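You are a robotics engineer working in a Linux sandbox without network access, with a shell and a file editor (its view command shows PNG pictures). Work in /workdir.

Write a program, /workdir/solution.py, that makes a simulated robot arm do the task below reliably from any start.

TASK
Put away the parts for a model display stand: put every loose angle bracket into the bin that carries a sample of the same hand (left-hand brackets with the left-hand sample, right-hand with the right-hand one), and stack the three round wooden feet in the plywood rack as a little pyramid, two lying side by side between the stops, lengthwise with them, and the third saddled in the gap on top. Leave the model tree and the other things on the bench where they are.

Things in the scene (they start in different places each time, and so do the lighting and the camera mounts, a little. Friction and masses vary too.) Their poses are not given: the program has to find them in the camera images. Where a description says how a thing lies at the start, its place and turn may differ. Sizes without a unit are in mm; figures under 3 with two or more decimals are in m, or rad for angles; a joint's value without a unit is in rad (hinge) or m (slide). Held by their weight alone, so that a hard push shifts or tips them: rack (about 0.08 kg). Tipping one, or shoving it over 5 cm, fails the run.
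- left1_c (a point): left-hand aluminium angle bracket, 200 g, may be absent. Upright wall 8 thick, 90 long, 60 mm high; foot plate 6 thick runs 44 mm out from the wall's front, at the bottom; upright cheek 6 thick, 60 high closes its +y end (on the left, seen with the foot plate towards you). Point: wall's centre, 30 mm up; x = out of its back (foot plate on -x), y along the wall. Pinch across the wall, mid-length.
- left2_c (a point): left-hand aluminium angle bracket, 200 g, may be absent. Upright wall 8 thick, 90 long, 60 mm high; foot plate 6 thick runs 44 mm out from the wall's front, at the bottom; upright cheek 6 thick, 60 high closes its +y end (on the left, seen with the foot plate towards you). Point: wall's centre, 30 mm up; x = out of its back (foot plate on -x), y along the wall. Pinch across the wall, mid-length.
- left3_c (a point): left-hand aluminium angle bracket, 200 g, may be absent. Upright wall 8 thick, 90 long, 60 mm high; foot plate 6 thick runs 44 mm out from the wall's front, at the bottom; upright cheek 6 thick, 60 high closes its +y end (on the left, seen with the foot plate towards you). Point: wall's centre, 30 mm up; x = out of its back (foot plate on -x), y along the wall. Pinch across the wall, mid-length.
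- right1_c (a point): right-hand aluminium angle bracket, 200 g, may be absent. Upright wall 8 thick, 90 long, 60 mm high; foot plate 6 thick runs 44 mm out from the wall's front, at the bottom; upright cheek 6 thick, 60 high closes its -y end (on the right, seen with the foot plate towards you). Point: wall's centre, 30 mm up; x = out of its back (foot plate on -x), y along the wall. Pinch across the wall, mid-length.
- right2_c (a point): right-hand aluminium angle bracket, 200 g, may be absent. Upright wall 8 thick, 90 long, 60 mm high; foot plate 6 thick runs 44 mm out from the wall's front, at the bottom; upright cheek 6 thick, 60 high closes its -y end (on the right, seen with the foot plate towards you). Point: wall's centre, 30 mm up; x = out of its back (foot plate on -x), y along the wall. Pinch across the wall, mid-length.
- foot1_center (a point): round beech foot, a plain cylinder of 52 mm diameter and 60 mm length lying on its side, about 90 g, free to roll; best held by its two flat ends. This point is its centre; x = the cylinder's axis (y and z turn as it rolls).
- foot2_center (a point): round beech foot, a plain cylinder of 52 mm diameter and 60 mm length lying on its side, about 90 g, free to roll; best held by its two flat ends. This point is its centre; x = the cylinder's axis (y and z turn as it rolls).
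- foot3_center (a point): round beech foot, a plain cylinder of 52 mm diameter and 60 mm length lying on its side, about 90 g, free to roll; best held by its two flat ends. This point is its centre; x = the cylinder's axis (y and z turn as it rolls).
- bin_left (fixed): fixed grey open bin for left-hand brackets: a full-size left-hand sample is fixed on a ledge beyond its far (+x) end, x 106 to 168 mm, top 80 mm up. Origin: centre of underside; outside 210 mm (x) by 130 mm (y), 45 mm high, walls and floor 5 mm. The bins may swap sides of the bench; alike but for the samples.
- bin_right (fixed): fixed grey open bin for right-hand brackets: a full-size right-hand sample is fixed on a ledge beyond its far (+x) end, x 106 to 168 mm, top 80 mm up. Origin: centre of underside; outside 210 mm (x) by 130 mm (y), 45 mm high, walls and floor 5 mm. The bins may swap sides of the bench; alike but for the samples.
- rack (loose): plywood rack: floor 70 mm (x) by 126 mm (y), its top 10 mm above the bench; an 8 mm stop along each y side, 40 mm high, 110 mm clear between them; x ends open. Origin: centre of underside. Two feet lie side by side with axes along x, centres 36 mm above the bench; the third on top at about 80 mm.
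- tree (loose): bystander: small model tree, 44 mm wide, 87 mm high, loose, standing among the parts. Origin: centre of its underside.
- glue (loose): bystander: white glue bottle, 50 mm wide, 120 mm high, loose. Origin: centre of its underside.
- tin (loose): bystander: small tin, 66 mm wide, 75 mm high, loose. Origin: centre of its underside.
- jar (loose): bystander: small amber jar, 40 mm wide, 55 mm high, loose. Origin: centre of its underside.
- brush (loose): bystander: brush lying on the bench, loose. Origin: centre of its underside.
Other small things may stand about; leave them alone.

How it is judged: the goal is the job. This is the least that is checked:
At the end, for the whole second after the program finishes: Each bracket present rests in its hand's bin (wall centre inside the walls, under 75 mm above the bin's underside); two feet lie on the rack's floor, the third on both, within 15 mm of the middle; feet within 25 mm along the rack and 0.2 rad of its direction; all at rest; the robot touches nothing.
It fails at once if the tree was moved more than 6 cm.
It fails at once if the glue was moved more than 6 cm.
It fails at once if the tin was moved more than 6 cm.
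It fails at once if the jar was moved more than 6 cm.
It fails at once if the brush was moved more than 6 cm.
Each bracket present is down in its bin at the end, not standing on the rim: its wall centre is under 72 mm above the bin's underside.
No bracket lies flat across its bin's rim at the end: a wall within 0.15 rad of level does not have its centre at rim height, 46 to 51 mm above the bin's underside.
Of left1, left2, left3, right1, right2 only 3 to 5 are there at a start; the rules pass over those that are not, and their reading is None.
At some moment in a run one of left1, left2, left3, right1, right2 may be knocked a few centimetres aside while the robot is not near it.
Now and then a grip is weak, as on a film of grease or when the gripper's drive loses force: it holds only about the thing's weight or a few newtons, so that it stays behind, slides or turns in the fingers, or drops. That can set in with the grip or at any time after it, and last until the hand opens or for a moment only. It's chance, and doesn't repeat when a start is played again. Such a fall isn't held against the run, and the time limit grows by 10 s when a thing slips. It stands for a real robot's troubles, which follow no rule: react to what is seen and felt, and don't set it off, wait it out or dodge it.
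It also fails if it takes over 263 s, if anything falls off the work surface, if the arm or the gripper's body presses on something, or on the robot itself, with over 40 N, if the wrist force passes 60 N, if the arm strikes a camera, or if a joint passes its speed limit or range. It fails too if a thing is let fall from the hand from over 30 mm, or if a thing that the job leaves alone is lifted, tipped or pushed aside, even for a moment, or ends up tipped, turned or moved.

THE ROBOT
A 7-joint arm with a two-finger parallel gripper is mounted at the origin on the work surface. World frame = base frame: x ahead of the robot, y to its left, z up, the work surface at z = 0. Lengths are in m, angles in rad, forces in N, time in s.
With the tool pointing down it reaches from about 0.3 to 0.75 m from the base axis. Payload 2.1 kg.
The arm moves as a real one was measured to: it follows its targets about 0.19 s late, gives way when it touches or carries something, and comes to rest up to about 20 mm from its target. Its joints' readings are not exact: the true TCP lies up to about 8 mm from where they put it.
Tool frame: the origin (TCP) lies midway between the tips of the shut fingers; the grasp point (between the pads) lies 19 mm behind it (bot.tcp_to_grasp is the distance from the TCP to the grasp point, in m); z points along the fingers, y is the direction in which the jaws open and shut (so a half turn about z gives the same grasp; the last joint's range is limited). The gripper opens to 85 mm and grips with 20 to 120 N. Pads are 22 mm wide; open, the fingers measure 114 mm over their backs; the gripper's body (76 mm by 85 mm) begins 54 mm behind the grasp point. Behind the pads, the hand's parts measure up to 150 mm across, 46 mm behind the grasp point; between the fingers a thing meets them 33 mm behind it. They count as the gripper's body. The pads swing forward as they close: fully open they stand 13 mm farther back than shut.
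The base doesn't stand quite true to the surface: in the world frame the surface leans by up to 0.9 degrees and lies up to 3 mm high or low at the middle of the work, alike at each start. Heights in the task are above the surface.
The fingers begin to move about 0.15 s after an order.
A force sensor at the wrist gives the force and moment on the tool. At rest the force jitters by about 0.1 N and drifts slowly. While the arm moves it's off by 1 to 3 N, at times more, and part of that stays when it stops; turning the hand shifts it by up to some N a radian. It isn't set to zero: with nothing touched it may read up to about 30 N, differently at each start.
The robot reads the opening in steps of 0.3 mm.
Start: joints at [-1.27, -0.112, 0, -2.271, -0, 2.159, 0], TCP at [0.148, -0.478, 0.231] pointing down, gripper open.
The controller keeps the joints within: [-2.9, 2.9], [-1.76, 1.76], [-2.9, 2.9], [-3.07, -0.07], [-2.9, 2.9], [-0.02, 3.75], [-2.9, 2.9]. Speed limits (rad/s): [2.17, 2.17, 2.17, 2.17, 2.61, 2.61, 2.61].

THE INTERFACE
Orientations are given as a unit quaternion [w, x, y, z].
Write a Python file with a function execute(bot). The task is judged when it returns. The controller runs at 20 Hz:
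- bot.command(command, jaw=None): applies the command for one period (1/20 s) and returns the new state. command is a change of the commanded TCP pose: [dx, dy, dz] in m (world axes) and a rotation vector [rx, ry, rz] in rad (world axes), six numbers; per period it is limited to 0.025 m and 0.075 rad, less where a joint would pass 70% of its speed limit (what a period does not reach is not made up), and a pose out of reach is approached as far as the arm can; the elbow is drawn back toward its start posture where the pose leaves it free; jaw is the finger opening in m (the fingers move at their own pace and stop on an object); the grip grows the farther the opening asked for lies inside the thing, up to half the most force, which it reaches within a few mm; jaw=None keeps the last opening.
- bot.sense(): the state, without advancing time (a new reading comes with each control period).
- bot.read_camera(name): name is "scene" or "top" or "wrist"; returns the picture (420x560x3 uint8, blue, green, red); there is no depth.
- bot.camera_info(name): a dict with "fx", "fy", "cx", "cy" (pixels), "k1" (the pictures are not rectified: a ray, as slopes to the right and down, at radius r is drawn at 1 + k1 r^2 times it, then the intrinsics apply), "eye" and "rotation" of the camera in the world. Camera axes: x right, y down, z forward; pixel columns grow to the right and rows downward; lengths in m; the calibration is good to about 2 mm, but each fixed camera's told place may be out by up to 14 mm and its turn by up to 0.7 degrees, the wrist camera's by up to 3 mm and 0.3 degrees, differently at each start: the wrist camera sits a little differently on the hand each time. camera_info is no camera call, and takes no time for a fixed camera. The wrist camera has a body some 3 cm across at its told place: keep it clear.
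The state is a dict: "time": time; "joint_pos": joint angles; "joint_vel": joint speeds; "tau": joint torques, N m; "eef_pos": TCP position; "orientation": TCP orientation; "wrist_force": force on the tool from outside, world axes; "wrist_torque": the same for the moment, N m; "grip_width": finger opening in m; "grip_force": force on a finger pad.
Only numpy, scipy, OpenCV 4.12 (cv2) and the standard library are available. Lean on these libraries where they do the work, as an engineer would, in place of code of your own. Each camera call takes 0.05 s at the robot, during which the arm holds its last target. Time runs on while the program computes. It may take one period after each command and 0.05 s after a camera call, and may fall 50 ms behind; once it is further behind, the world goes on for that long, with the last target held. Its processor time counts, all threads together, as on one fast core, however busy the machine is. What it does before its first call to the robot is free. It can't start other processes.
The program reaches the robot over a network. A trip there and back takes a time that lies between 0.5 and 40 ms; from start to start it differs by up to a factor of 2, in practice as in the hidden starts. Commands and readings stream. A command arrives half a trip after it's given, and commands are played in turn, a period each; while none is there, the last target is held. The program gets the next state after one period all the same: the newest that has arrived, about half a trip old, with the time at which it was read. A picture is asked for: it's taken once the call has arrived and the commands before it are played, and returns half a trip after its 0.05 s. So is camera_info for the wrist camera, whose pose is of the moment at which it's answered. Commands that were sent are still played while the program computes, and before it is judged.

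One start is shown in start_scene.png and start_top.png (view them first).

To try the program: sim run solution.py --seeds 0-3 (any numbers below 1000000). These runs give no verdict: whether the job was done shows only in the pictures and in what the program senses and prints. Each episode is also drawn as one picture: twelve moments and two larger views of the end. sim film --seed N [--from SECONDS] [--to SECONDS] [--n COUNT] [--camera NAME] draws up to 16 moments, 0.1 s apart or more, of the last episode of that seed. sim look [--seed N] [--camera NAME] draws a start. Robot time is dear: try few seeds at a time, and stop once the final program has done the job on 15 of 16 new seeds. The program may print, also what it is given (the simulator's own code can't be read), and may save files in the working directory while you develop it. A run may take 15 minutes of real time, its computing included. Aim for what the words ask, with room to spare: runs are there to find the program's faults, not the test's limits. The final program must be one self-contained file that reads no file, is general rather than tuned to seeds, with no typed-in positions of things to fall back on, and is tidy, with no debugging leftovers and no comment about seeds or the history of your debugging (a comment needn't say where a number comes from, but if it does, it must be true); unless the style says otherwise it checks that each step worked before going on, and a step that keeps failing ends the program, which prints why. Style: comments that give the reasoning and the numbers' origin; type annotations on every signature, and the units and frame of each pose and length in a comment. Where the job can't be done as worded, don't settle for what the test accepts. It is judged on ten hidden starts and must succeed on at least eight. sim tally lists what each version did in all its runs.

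View /workdir/start_scene.png

View /workdir/start_top.png

```bash
cd /workdir; ls -la; sim --help; sim run --help; sim look --help; sim film --help; nproc; python -V; pip list 2>/dev/null
```

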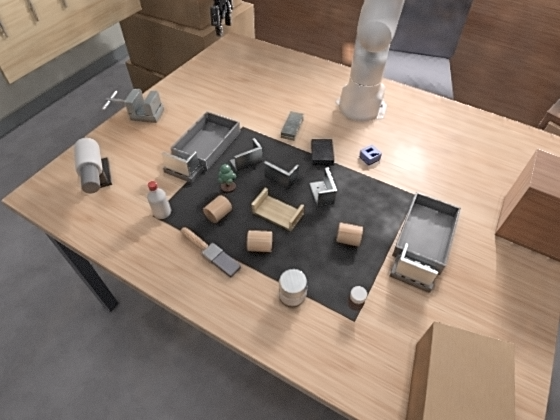

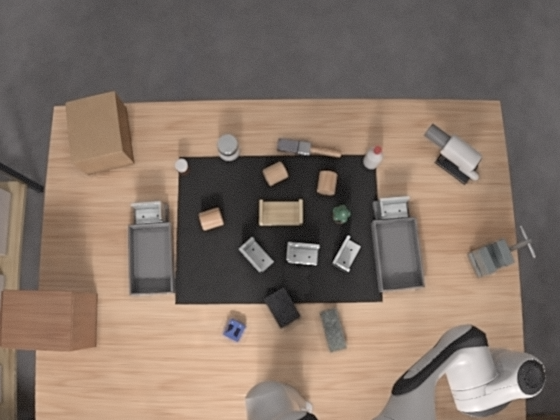

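```text
total 644
drwxr-xr-x  3 agent agent   4096 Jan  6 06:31 .
drwxr-xr-x 23 root  root    4096 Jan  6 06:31 ..
drwxr-xr-x  2 agent agent   4096 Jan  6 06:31 pics
-rw-r--r--  1 agent agent 336424 Jan  1  1970 start_scene.png
-rw-r--r--  1 agent agent 304416 Jan  1  1970 start_top.png
usage: sim [-h] {run,look,film,tally} ...

positional arguments:
  {run,look,film,tally}

options:
  -h, --help            show this help message and exit
usage: sim run [-h] [--seeds SEEDS] [--film] program

positional arguments:
  program

options:
  -h, --help     show this help message and exit
  --seeds SEEDS
  --film
usage: sim look [-h] [--seed SEED] [--camera CAMERA]

options:
  -h, --help       show this help message and exit
  --seed SEED
  --camera CAMERA
usage: sim film [-h] [--seed SEED] [--from START] [--to STOP] [--n N]
                [--camera CAMERA]

options:
  -h, --help       show this help message and exit
  --seed SEED
  --from START
  --to STOP
  --n N
  --camera CAMERA
4
Python 3.13.15
```

```bash
cd /workdir; for s in 0 1 2 3 4 5; do sim look --seed $s --camera top; done; sim look --seed 0 --camera wrist; sim look --seed 0; ls pics; python -c "import numpy,scipy,cv2;print(numpy.__version__,scipy.__version__,cv2.__version__)"; python -c "import matplotlib"; sim tally
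```

```text
picture: /workdir/pics/look_1.png
picture: /workdir/pics/look_2.png
picture: /workdir/pics/look_3.png
picture: /workdir/pics/look_4.png
picture: /workdir/pics/look_5.png
picture: /workdir/pics/look_6.png
picture: /workdir/pics/look_7.png
picture: /workdir/pics/look_8.png
look_1.png
look_2.png
look_3.png
look_4.png
look_5.png
look_6.png
look_7.png
look_8.png
2.3.5 1.16.1 4.12.0
no runs yet
Traceback (most recent call last):
  File "<string>", line 1, in <module>
    import matplotlib
ModuleNotFoundError: No module named 'matplotlib'
```

```bash
cd /workdir; python -c "
import cv2,numpy as np
I=[cv2.imread(f'pics/look_{i}.png') for i in range(1,9)]
print([i.shape for i in I])
c=[cv2.resize(i[110:350,100:460],None,fx=2.2,fy=2.2,interpolation=cv2.INTER_CUBIC) for i in I[:6]]
cv2.imwrite('m.png',np.vstack([np.hstack(c[i:i+2]) for i in (0,2,4)]))"
```

View /workdir/m.png

View /workdir/pics/look_7.png

```text
[(420, 560, 3), (420, 560, 3), (420, 560, 3), (420, 560, 3), (420, 560, 3), (420, 560, 3), (420, 560, 3), (420, 560, 3)]
```

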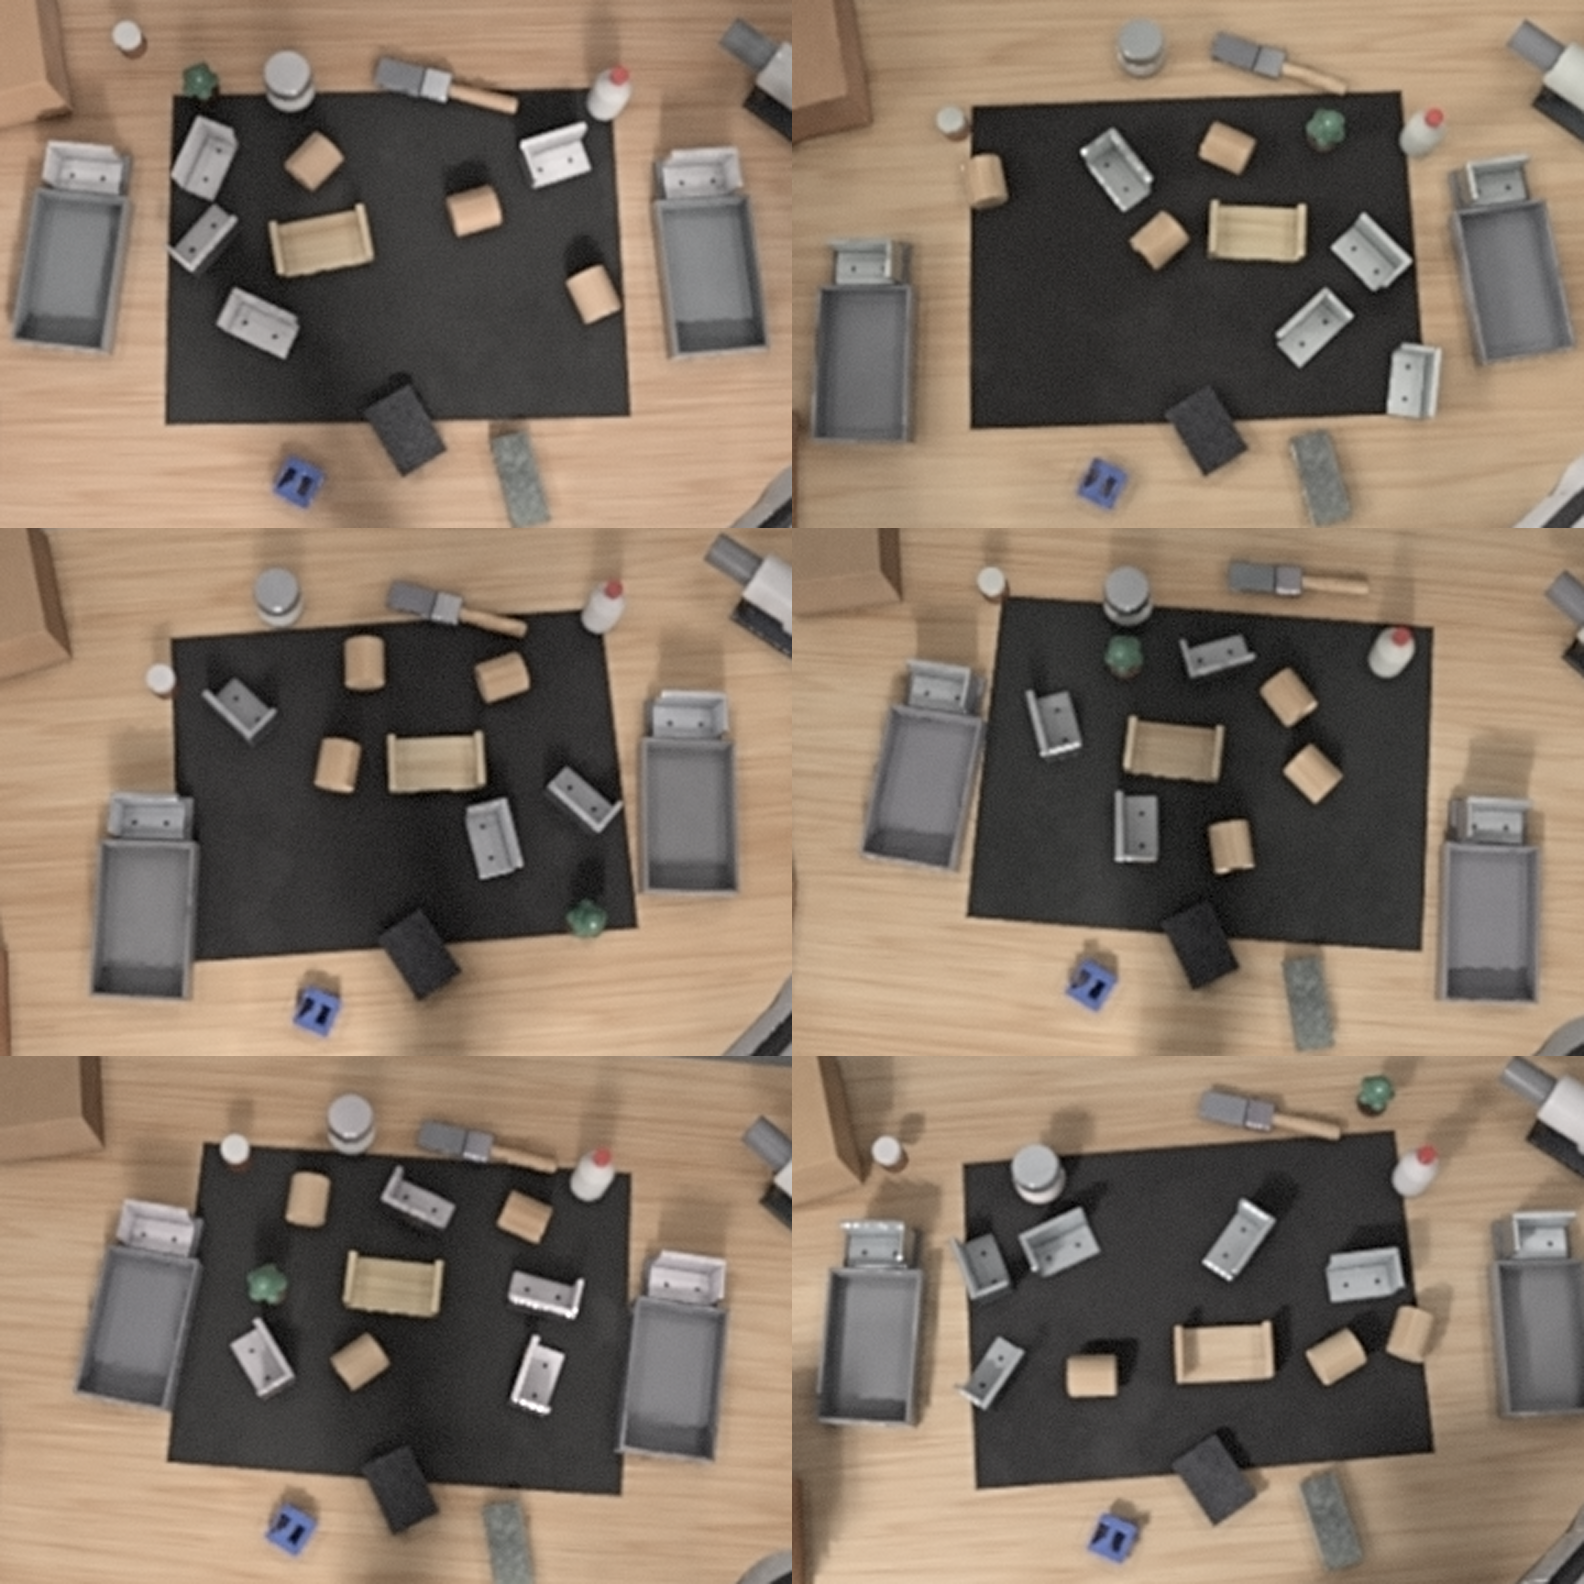

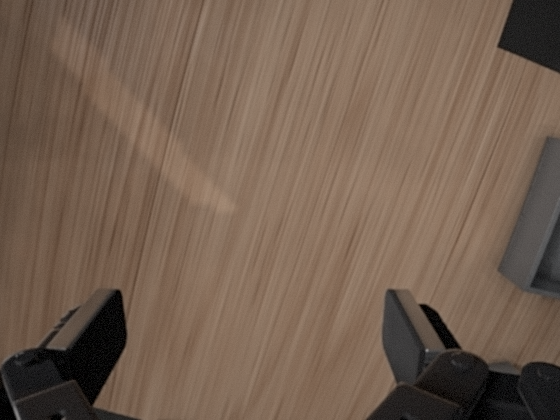

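```bash
cd /workdir; mkdir -p data; cat > explore.py <<'E'
import numpy as np, pickle, time, os
from scipy.spatial.transform import Rotation as R
def rot(q): return R.from_quat([q[1],q[2],q[3],q[0]])
def execute(bot):
    D={'views':[],'log':[]}
    s=bot.sense(); print(s, bot.tcp_to_grasp, [a for a in dir(bot) if a[0]!='_'])
    def snap(n):
        im=bot.read_camera(n); ci=bot.camera_info(n); D['views'].append((n,im,ci,bot.sense())); return ci
    for n in('scene','top','wrist'): print(n,snap(n))
    P=np.array(s['eef_pos']); Q=rot(s['orientation'])
    def go(p,yaw,v=0.35,hold=16):
        nonlocal P,Q
        q=R.from_euler('z',yaw)*R.from_euler('x',np.pi)
        d=np.array(p)-P; r=(q*Q.inv()).as_rotvec()
        n=int(max(np.linalg.norm(d)/v*1.5,np.linalg.norm(r)/0.8*1.5,.3)*20)
        u=np.linspace(0,1,n+1); u=3*u*u-2*u**3
        for i,du in enumerate(list(np.diff(u))+[0]*hold):
            s=bot.command(np.r_[d*du,r*du]); P=P+d*du; Q=R.from_rotvec(r*du)*Q
            D['log'].append((P.copy(),Q.as_quat(),s))
        print(np.round(p,3),yaw,'err',np.round((s['eef_pos']-P)*1000,1),np.round((rot(s['orientation'])*Q.inv()).as_rotvec(),3),np.round(s['joint_pos'],2),np.round(s['wrist_force'],1),s['time'])
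    print(Q.as_matrix())
    y0=np.arctan2(Q.as_matrix()[1,0],Q.as_matrix()[0,0]); print(y0)
    b=0 if abs(y0)<1.6 else np.pi
    for p,y in [((.42,-.35,.25),0),((.5,-.35,.25),0),((.5,-.17,.25),0),((.5,0,.25),0),((.5,.17,.25),0),((.5,.35,.25),0),((.4,.17,.25),0),((.4,0,.35),0),((.5,0,.16),0.8),((.5,-.17,.16),-.8)]:
        go(p,b+y); snap('wrist')
    snap('top');snap('scene')
    for j in (0.04,0.0,0.085):
        for i in range(25):
            s=bot.command(np.zeros(6),j); print(round(s['grip_width'],4),round(s['grip_force'],1),end='; ')
        print(); snap('wrist')
    k=len(os.listdir('data'))
    pickle.dump(D,open(f'data/ex{k}.pkl','wb'))
E
sim run explore.py --seeds 0
```

```text
seed 0: ran (26.03 s, 0.09 s of it while the program computed)
  peaks (forces smoothed over 0.04 s; joint_speed as a share of its limit): {'wrist_N': 2.75, 'joint_speed': 0.45}
  printed:
    {'time': 0.0, 'joint_pos': array([-1.27000767e+00, -1.03629592e-01,  1.49818084e-05, -2.26996832e+00,
           -4.77887208e-06,  2.15922773e+00,  1.45393595e-05]), 'joint_vel': array([-5.65731421e-04, -3.28498208e-04, -5.47526133e-04, -2.26805168e-04,
            9.09077817e-05,  6.06538193e-04,  1.67174165e-04]), 'tau': array([  0.26431247, -27.2494164 ,   0.19909372,  23.10296233,
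             0.5861903 ,   2.63946406,  -0.06021464]), 'eef_pos': array([ 0.14800783, -0.4771143 ,  0.22770956]), 'orientation': array([-0.00210679,  0.80506523, -0.59317564, -0.00286409]), 'wrist_force': array([  4.04413847,   7.68963569, -12.87483206]), 'wrist_torque': array([ 0.24651829, -0.01135344,  0.06943987]), 'grip_force': 0.0, 'grip_width': 0.08533} 0.0187 ['Unreachable', 'camera_info', 'command', 'read_camera', 'sense', 'tcp_to_grasp']
    scene {'fx': 388.37685268958796, 'fy': 388.37685268958796, 'cx': 284.1948053316683, 'cy': 210.29471832947684, 'k1': -0.06732941399355526, 'eye': array([1.15452492, 0.34666927, 0.88263154]), 'rotation': array([-0.17514407,  0.46084059,  0.82220744, -0.28447396])}
    top {'fx': 501.4424337460194, 'fy': 501.4424337460194, 'cx': 278.819967532532, 'cy': 204.72015686103953, 'k1': -0.17540951066752453, 'eye': array([ 0.28702671, -0.00555662,  1.47802886]), 'rotation': array([ 0.0751136 , -0.69359057,  0.7129531 , -0.07062542])}
    wrist {'fx': 441.8287698360713, 'fy': 441.8287698360713, 'cx': 281.09255195260596, 'cy': 210.89281245726897, 'k1': -0.1193946716835022, 'eye': array([ 0.13637748, -0.40717539,  0.37022665]), 'rotation': array([0.13589119, 0.97927002, 0.1488615 , 0.02010118])}
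    [[ 2.96268924e-01 -9.55102227e-01 -2.11216201e-03]
     [-9.55078091e-01 -2.96276453e-01  6.79001464e-03]
     [-7.11094197e-03  5.60933215e-06 -9.99974717e-01]]
    -1.2700046678110564
    [ 0.42 -0.35  0.25] 0 err [ 1.3 -0.3 -3. ] [-0.009 -0.015 -0.014] [-0.85 -0.    0.15 -2.1   0.    2.12 -0.68] [ -0.7   5.4 -13.2] 3.3417
    [ 0.5  -0.35  0.25] 0 err [ 3.4 -0.6 -4.6] [ 0.004 -0.023  0.009] [-0.74  0.2   0.13 -1.85 -0.01  2.06 -0.61] [ -1.    5.4 -13.3] 4.5167
    [ 0.5  -0.17  0.25] 0 err [ 1.3 -3.6 -0.4] [-0.001  0.018  0.013] [-0.51 -0.03  0.17 -2.12 -0.    2.08 -0.34] [ -1.    5.6 -13.1] 6.1417
    [0.5  0.   0.25] 0 err [ 2.6 -2.  -0.4] [-0.002  0.017  0.013] [-0.24 -0.11  0.23 -2.22  0.03  2.09 -0.04] [ -0.6   5.7 -13.1] 7.7167
    [0.5  0.17 0.25] 0 err [-4.7 -1.3 -1.5] [0.006 0.008 0.008] [ 0.05 -0.06  0.27 -2.16  0.03  2.1   0.3 ] [ -0.8   5.3 -12.9] 9.2917
    [0.5  0.35 0.25] 0 err [ 2.2  0.4 -4. ] [ 0.01  -0.015  0.008] [ 0.37  0.19  0.25 -1.86 -0.05  2.06  0.64] [ -0.8   5.4 -12.9] 10.9167
    [0.4  0.17 0.25] 0 err [ 1.6 -4.   1.7] [-0.022  0.008 -0.01 ] [ 0.35 -0.32  0.05 -2.43 -0.    2.09  0.41] [ -1.    5.7 -12.8] 12.6417
    [0.4  0.   0.35] 0 err [ 4.5  1.1 -1.1] [ 0.    -0.018 -0.011] [ 0.17 -0.51 -0.14 -2.34 -0.07  1.85  0.08] [ -1.2   5.6 -12.9] 14.3167
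    [0.5  0.   0.16] 0.8 err [-4.3 -1.7 -2.1] [-0.01   0.012 -0.008] [ 0.15 -0.01 -0.14 -2.36 -0.02  2.34 -0.78] [ -1.4   2.1 -12.8] 16.6417
    [ 0.5  -0.17  0.16] -0.8 err [-3.3 -1.3 -1. ] [-0.014 -0.001  0.023] [-0.2   0.06 -0.13 -2.27 -0.01  2.34  0.45] [  1.7   7.6 -13. ] 20.4667
    0.0853 0.0; 0.0853 0.0; 0.0853 0.0; 0.0808 0.0; 0.0745 0.0; 0.0673 0.0; 0.0602 0.0; 0.0527 0.0; 0.0453 0.0; 0.0403 0.0; 0.04 0.0; 0.04 0.0; 0.04 0.0; 0.04 0.0; 0.04 0.0; 0.04 0.0; 0.04 0.0; 0.04 0.0; 0.04 0.0; 0.04 0.0; 0.04 0.0; 0.04 0.0; 0.04 0.0; 0.04 0.0; 0.04 0.0; 
    0.04 0.0; 0.04 0.0; 0.04 0.0; 0.0352 0.0; 0.0278 0.0; 0.0204 0.0; 0.013 0.0; 0.0056 0.0; 0.0003 0.0; 0.0 0.0; 0.0 0.0; 0.0 0.0; 0.0 0.0; 0.0 0.0; 0.0 0.0; 0.0 0.0; 0.0 0.0; 0.0 0.0; 0.0 0.0; 0.0 0.0; 0.0 0.0; 0.0 0.0; 0.0 0.0; 0.0 0.0; 0.0 0.0; 
    0.0 0.0; 0.0 0.0; 0.0 0.0; 0.0048 0.0; 0.0122 0.0; 0.0196 0.0; 0.027 0.0; 0.0345 0.0; 0.0419 0.0; 0.0496 0.0; 0.0567 0.0; 0.0641 0.0; 0.071 0.0; 0.0779 0.0; 0.084 0.0; 0.0851 0.0; 0.0851 0.0; 0.0851 0.0; 0.0851 0.0; 0.0851 0.0; 0.0851 0.0; 0.0851 0.0; 0.0851 0.0; 0.0851 0.0; 0.0851 0.0; 
seed 0 drawn, picture: /workdir/pics/film_1_0.png
1 run
```

```bash
cd /workdir; ls data; python -c "
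import cv2,numpy as np,pickle
from scipy.spatial.transform import Rotation as R
def rot(q): return R.from_quat([q[1],q[2],q[3],q[0]])
D=pickle.load(open('data/ex0.pkl','rb'))
I=[v[1] for v in D['views'] if v[0]=='wrist'][1:13]
cv2.imwrite('m.png',np.vstack([np.hstack(I[i:i+3]) for i in (0,3,6,9)]))
for n,im,ci,s in D['views']:
  if n=='wrist':
    T=rot(s['orientation']);print(np.round(T.inv().apply(ci['eye']-s['eef_pos']),4),np.round((T.inv()*rot(ci['rotation'])).as_euler('ZXY'),4))
print((T.inv()*rot(ci['rotation'])).as_matrix())
for P,Q,s in D['log'][85:125]: print(round(s['time'],2),np.round(P,4),np.round((s['eef_pos']-P)*1e3,1),np.round(s['wrist_force'],1))
"
```

View /workdir/m.png

View /workdir/pics/film_1_0.png

```text
ex0.pkl
[-0.0713 -0.0096 -0.142 ] [-1.5719e+00 -2.8270e-01 -1.1000e-03]
[-0.0713 -0.0096 -0.142 ] [-1.5719e+00 -2.8270e-01 -1.1000e-03]
[-0.0713 -0.0096 -0.142 ] [-1.5718e+00 -2.8280e-01 -1.1000e-03]
[-0.0713 -0.0096 -0.142 ] [-1.5718e+00 -2.8270e-01 -1.1000e-03]
[-0.0713 -0.0096 -0.142 ] [-1.5719e+00 -2.8270e-01 -1.2000e-03]
[-0.0713 -0.0096 -0.142 ] [-1.5718e+00 -2.8270e-01 -1.2000e-03]
[-0.0713 -0.0096 -0.142 ] [-1.5718e+00 -2.8260e-01 -1.0000e-03]
[-0.0712 -0.0096 -0.142 ] [-1.5718e+00 -2.8270e-01 -1.1000e-03]
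[-0.0713 -0.0096 -0.142 ] [-1.5718e+00 -2.8270e-01 -9.0000e-04]
[-0.0713 -0.0096 -0.142 ] [-1.5718e+00 -2.8270e-01 -1.1000e-03]
[-0.0713 -0.0096 -0.142 ] [-1.5719e+00 -2.8270e-01 -1.1000e-03]
[-0.0713 -0.0096 -0.142 ] [-1.5719e+00 -2.8270e-01 -1.2000e-03]
[-0.0713 -0.0096 -0.142 ] [-1.5719e+00 -2.8270e-01 -1.1000e-03]
[-0.0713 -0.0096 -0.142 ] [-1.5719e+00 -2.8270e-01 -1.1000e-03]
[[-7.55666242e-04  9.60300909e-01  2.78965217e-01]
 [-9.99999113e-01 -1.03159480e-03  8.42312377e-04]
 [ 1.09665241e-03 -2.78964333e-01  9.60300837e-01]]
4.64 [ 0.5    -0.3477  0.25  ] [ 3.5 -2.7 -4.6] [ -0.8   5.3 -13.2]
4.69 [ 0.5    -0.3413  0.25  ] [ 3.6 -9.1 -4.7] [ -1.2   5.2 -13.2]
4.74 [ 0.5    -0.3313  0.25  ] [  3.7 -18.8  -4.7] [ -1.2   4.8 -13. ]
4.79 [ 0.5    -0.3184  0.25  ] [  4.2 -30.7  -4.7] [ -1.7   4.4 -13.4]
4.84 [ 0.5    -0.3033  0.25  ] [  5.3 -43.6  -4.8] [ -1.5   3.7 -13. ]
4.89 [ 0.5    -0.2866  0.25  ] [  7.1 -56.   -5.1] [ -0.9   3.1 -12.5]
4.94 [ 0.5   -0.269  0.25 ] [  9.  -66.4  -5.7] [ -0.1   3.2 -12.1]
4.99 [ 0.5   -0.251  0.25 ] [ 10.8 -73.6  -6.5] [  0.5   3.1 -13. ]
5.04 [ 0.5    -0.2334  0.25  ] [ 12.6 -77.1  -7.1] [ -1.1   2.7 -14.2]
5.09 [ 0.5    -0.2167  0.25  ] [ 14.3 -76.8  -7.3] [ -1.6   4.  -15.1]
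5.14 [ 0.5    -0.2016  0.25  ] [ 15.7 -73.1  -7. ] [ -3.5   3.3 -16.8]
5.19 [ 0.5    -0.1887  0.25  ] [ 16.5 -66.1  -6.2] [ -1.1   2.7 -14. ]
5.24 [ 0.5    -0.1787  0.25  ] [ 16.7 -56.3  -5.2] [  0.3   3.9 -12.4]
5.29 [ 0.5    -0.1723  0.25  ] [ 16.3 -44.   -3.9] [  0.5   5.3 -13.8]
5.34 [ 0.5  -0.17  0.25] [ 15.1 -29.6  -2.6] [ -0.4   7.1 -12.5]
5.39 [ 0.5  -0.17  0.25] [ 13.5 -15.9  -1.4] [ -1.3   8.6 -13.9]
5.44 [ 0.5  -0.17  0.25] [11.6 -5.9 -0.4] [ -1.1   7.9 -12.3]
5.49 [ 0.5  -0.17  0.25] [9.5 0.2 0.5] [ -1.2   6.9 -12.2]
5.54 [ 0.5  -0.17  0.25] [7.4 2.9 1. ] [ -1.1   7.  -12.3]
5.59 [ 0.5  -0.17  0.25] [5.6 3.2 1.2] [ -1.9   6.5 -12.5]
5.64 [ 0.5  -0.17  0.25] [4.2 2.2 1.1] [ -1.8   5.7 -12.9]
5.69 [ 0.5  -0.17  0.25] [3.3 0.6 0.8] [ -1.    5.4 -12.2]
5.74 [ 0.5  -0.17  0.25] [ 2.5 -1.1  0.3] [ -0.8   4.9 -12.2]
5.79 [ 0.5  -0.17  0.25] [ 1.9 -2.5 -0. ] [ -0.9   4.7 -12.6]
5.84 [ 0.5  -0.17  0.25] [ 1.4 -3.6 -0.3] [ -0.7   5.  -13.3]
5.89 [ 0.5  -0.17  0.25] [ 1.1 -4.2 -0.4] [ -1.    4.9 -12.7]
5.94 [ 0.5  -0.17  0.25] [ 1.  -4.5 -0.4] [ -0.8   5.2 -13. ]
5.99 [ 0.5  -0.17  0.25] [ 1.  -4.4 -0.4] [ -0.7   5.5 -13. ]
6.04 [ 0.5  -0.17  0.25] [ 1.1 -4.2 -0.4] [ -0.7   5.3 -13. ]
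6.09 [ 0.5  -0.17  0.25] [ 1.2 -3.9 -0.4] [ -0.7   5.6 -13.2]
6.14 [ 0.5  -0.17  0.25] [ 1.3 -3.6 -0.4] [ -1.    5.6 -13.1]
6.27 [ 0.5    -0.1675  0.25  ] [ 1.5 -5.7 -0.4] [ -0.9   5.2 -13.2]
6.32 [ 0.5    -0.1606  0.25  ] [  1.5 -12.6  -0.4] [ -0.8   5.2 -13.1]
6.37 [ 0.5    -0.1499  0.25  ] [  1.6 -23.   -0.4] [ -1.    4.6 -13. ]
6.42 [ 0.5    -0.1363  0.25  ] [  1.8 -35.2  -0.6] [ -1.9   4.3 -13.2]
6.47 [ 0.5    -0.1204  0.25  ] [  2.4 -47.7  -1.2] [ -1.9   3.1 -12.8]
6.52 [ 0.5    -0.1031  0.25  ] [  3.2 -58.9  -1.9] [ -2.6   2.1 -13.6]
6.57 [ 0.5   -0.085  0.25 ] [  4.3 -67.6  -2.8] [ -2.5   1.6 -13.4]
6.62 [ 0.5    -0.0669  0.25  ] [  5.7 -72.7  -3.5] [ -1.3   3.5 -13.1]
6.67 [ 0.5    -0.0496  0.25  ] [  7.1 -73.9  -3.9] [  1.1   3.2 -13.3]
```

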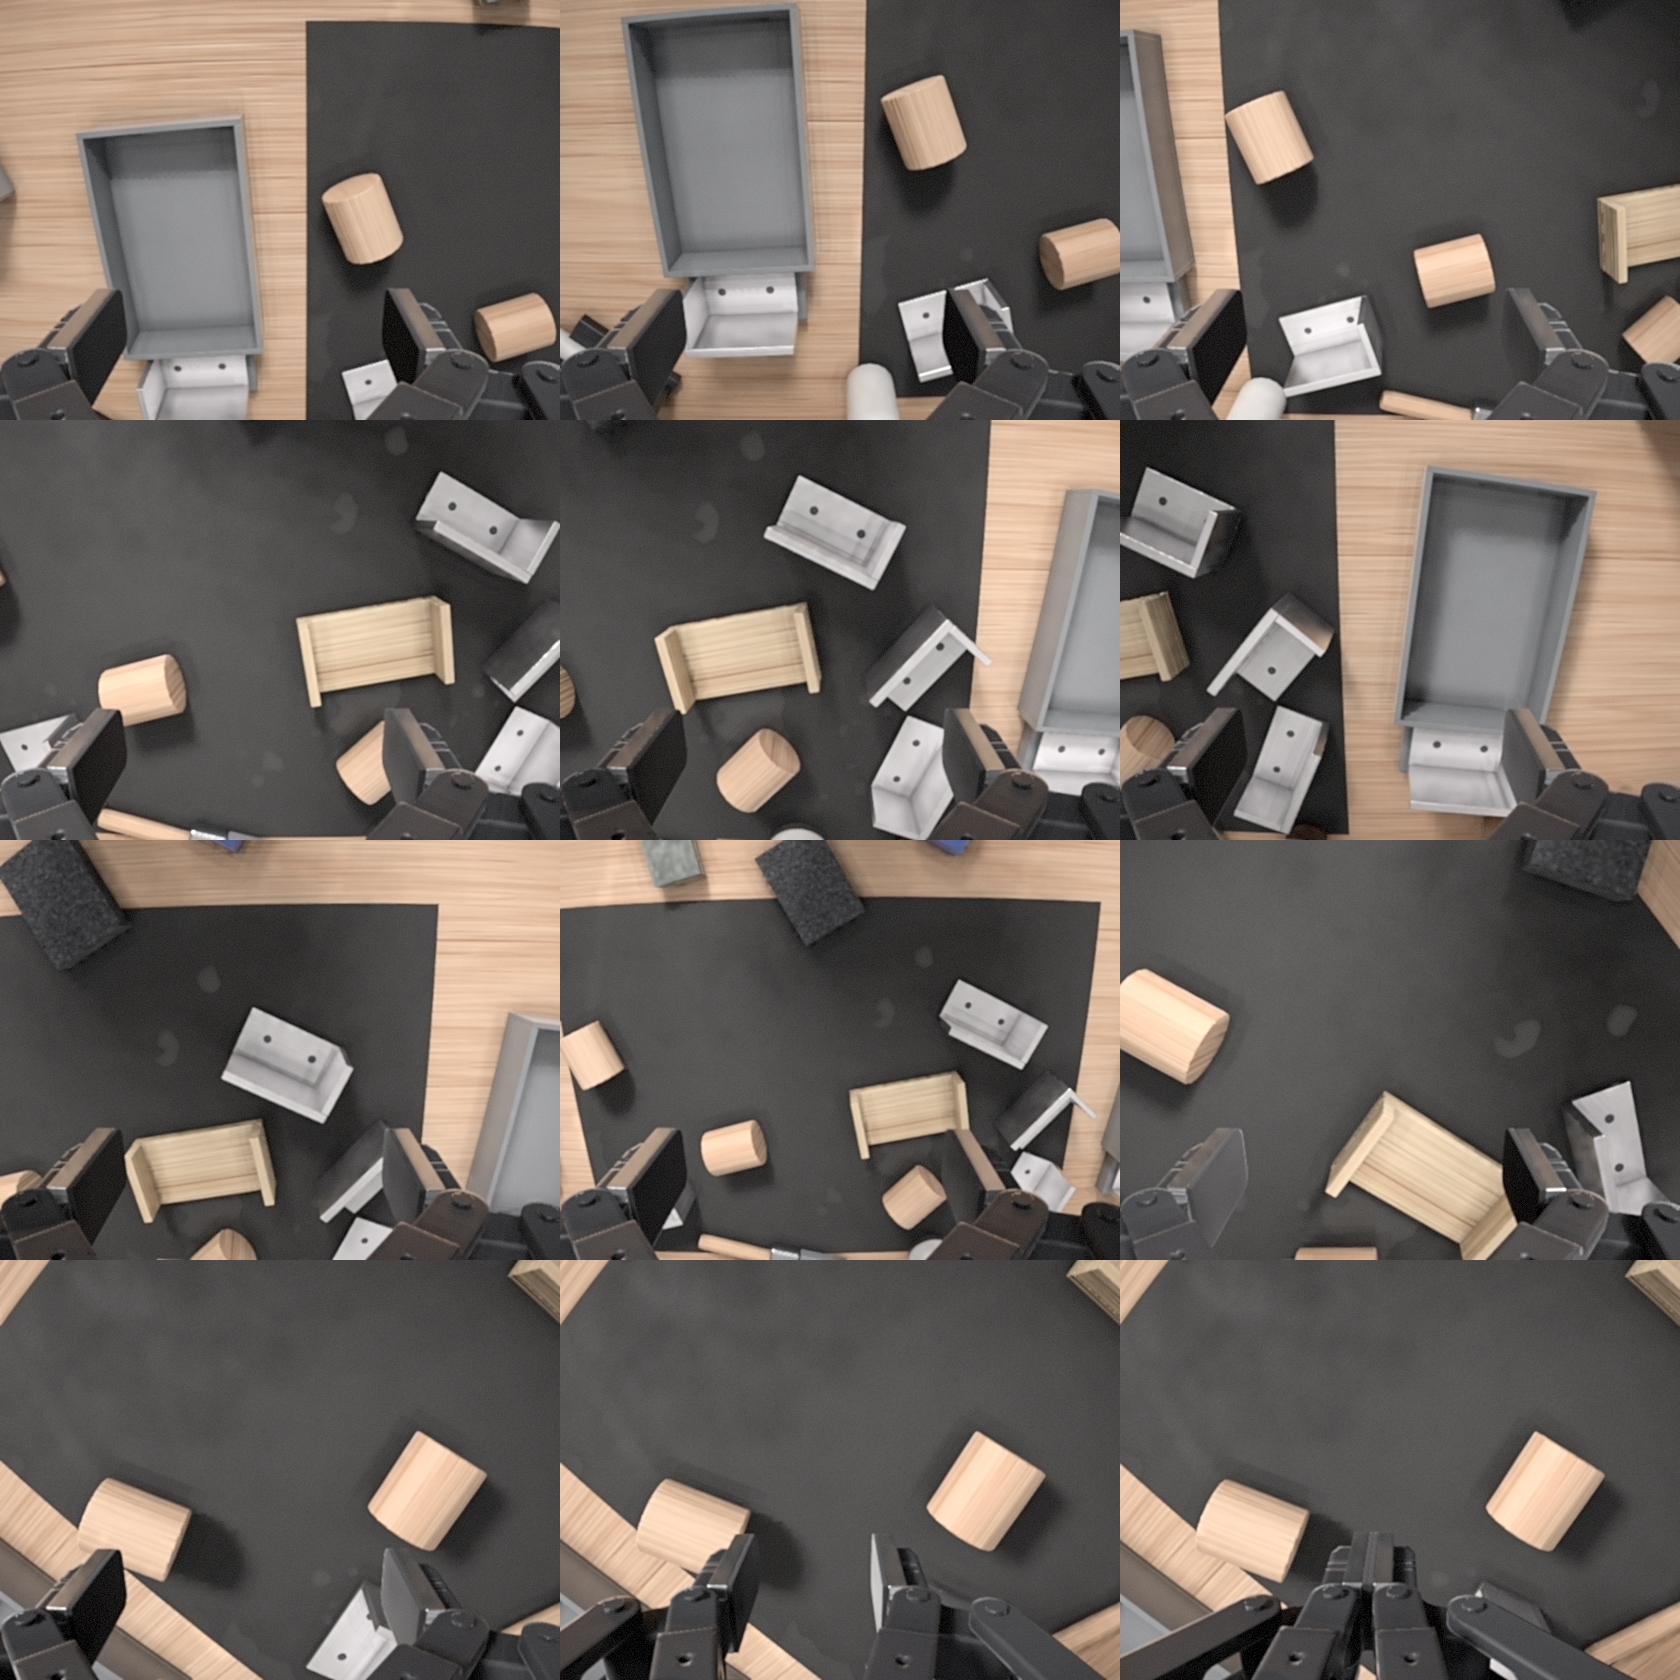

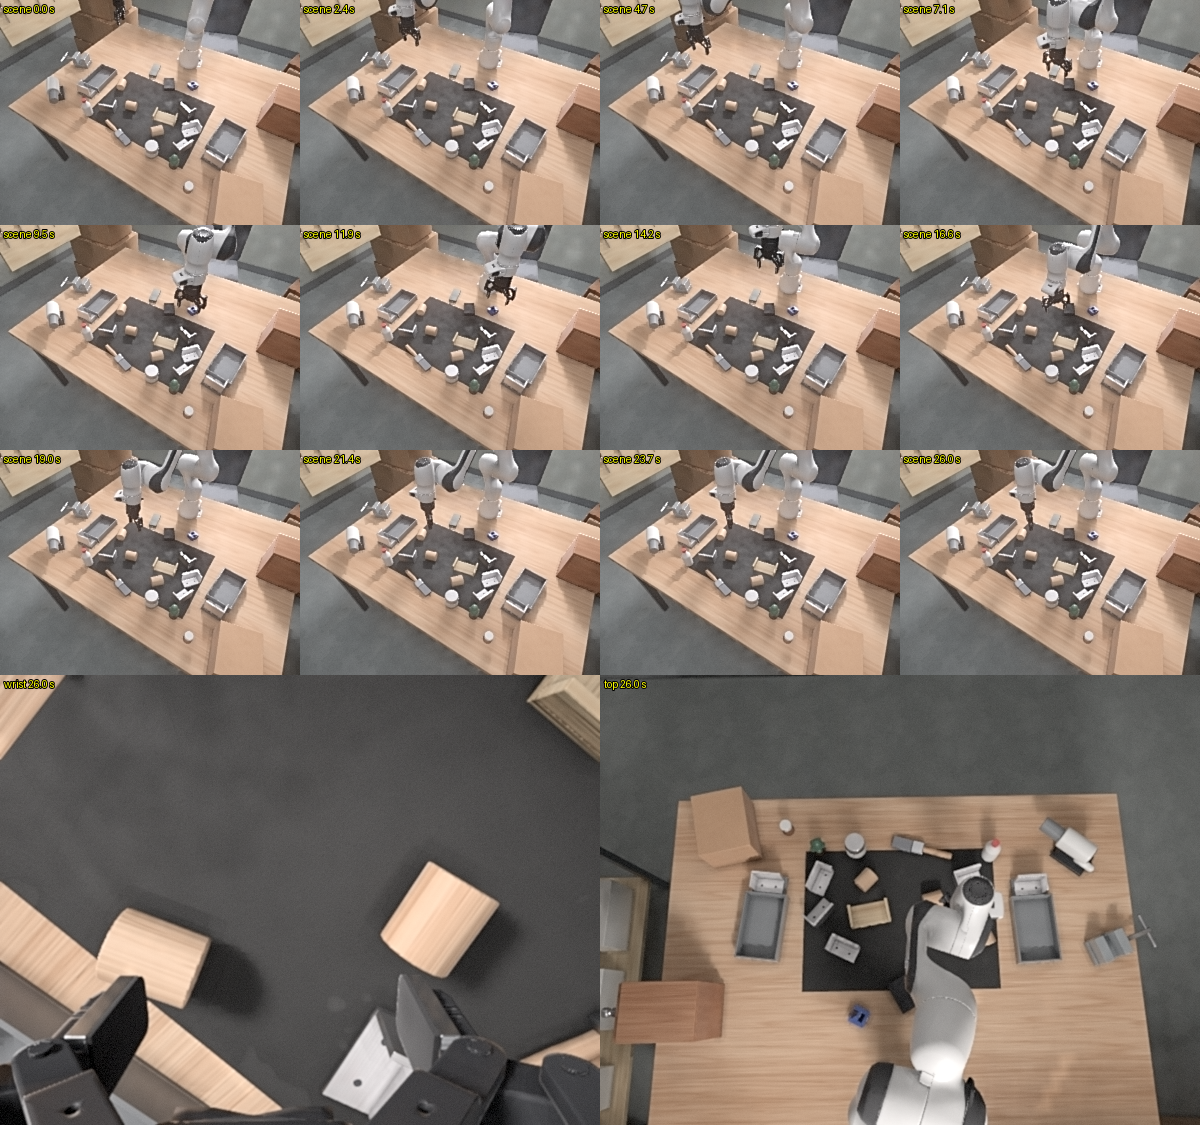

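```bash
cd /workdir; for s in 6 7 8 9 10 11 12 13 14 15; do sim look --seed $s --camera top >/dev/null; done; cat > t1.py <<'E'
import cv2,numpy as np,pickle
out=[]
for i in list(range(1,7))+list(range(9,19)):
    im=cv2.imread(f'pics/look_{i}.png')
    out.append(cv2.resize(im[115:335,100:460],None,fx=1.35,fy=1.35,interpolation=cv2.INTER_CUBIC))
    f=cv2.GaussianBlur(im.astype('f4'),(0,0),1)[150:300,130:430]; g=f.mean(2); w=(f[...,2]-f[...,0])/f.sum(2)
    print(i,np.percentile(g[g<80],[5,50,90]).round(),np.percentile(w[g<80],[5,50,95]).round(3),np.histogram(w[g>90],np.arange(-.04,.2,.02))[0])
cv2.imwrite('m.png',np.vstack([np.hstack(out[i:i+4]) for i in (0,4,8,12)]))
E
python t1.py
```

View /workdir/m.png

```text
1 [33. 60. 67.] [0.012 0.014 0.087] [   0 2561 4257  512  330  401 1860 5567 3039  943   62]
2 [37. 46. 52.] [0.016 0.02  0.107] [  21 2315 3868  580  443  445 1321 5646 5446  138  130]
3 [29. 47. 57.] [0.008 0.014 0.108] [  13 1869 5149  461  343  438 1256 3236 6458  521   15]
4 [29. 50. 57.] [0.005 0.009 0.094] [  47 3643 2762  551  377  552 1895 6170 2937  183    5]
5 [32. 52. 63.] [0.01  0.016 0.094] [  28 4503 3932  557  422  410 1265 3805 3648 1255  121]
6 [32. 55. 63.] [0.003 0.01  0.083] [   0 4672 1136  570  434  697 4560 6832 1157  123   34]
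9 [43. 57. 71.] [0.018 0.032 0.087] [  25 3332 4853  796  491  705 2253 5933 1239   40   14]
10 [29. 47. 61.] [0.003 0.009 0.09 ] [  88 7597  991  389  300  521 1584 3455 4865  992   11]
11 [31. 53. 62.] [0.008 0.015 0.096] [  13 7526 1958  856  488  810 2078 4655 2214   15    9]
12 [32. 56. 65.] [0.017 0.02  0.097] [  72   52 5160  788  374  466 1275 2942 7398 1426   27]
13 [38. 54. 69.] [0.013 0.032 0.093] [   0 2126 4639  671  440  598 2019 4873 3836  765    3]
14 [28. 49. 62.] [0.01  0.018 0.108] [  52 4080 4726  668  388  484 1444 2029 3629 3361  134]
15 [32. 58. 65.] [0.004 0.008 0.078] [ 104 3968 3125  424  328  724 2473 6609 2124  121    1]
16 [43. 59. 71.] [0.012 0.029 0.095] [  71 2252 5352  361  248  312 1735 5388 4224   97   10]
17 [29. 53. 67.] [-0.     0.015  0.087] [  18 7121  746  398  374  647 2512 6683 1758    1    2]
18 [49. 65. 76.] [0.021 0.031 0.084] [  94   58 8134  889  508  515 2384 7094  567   54   13]
```

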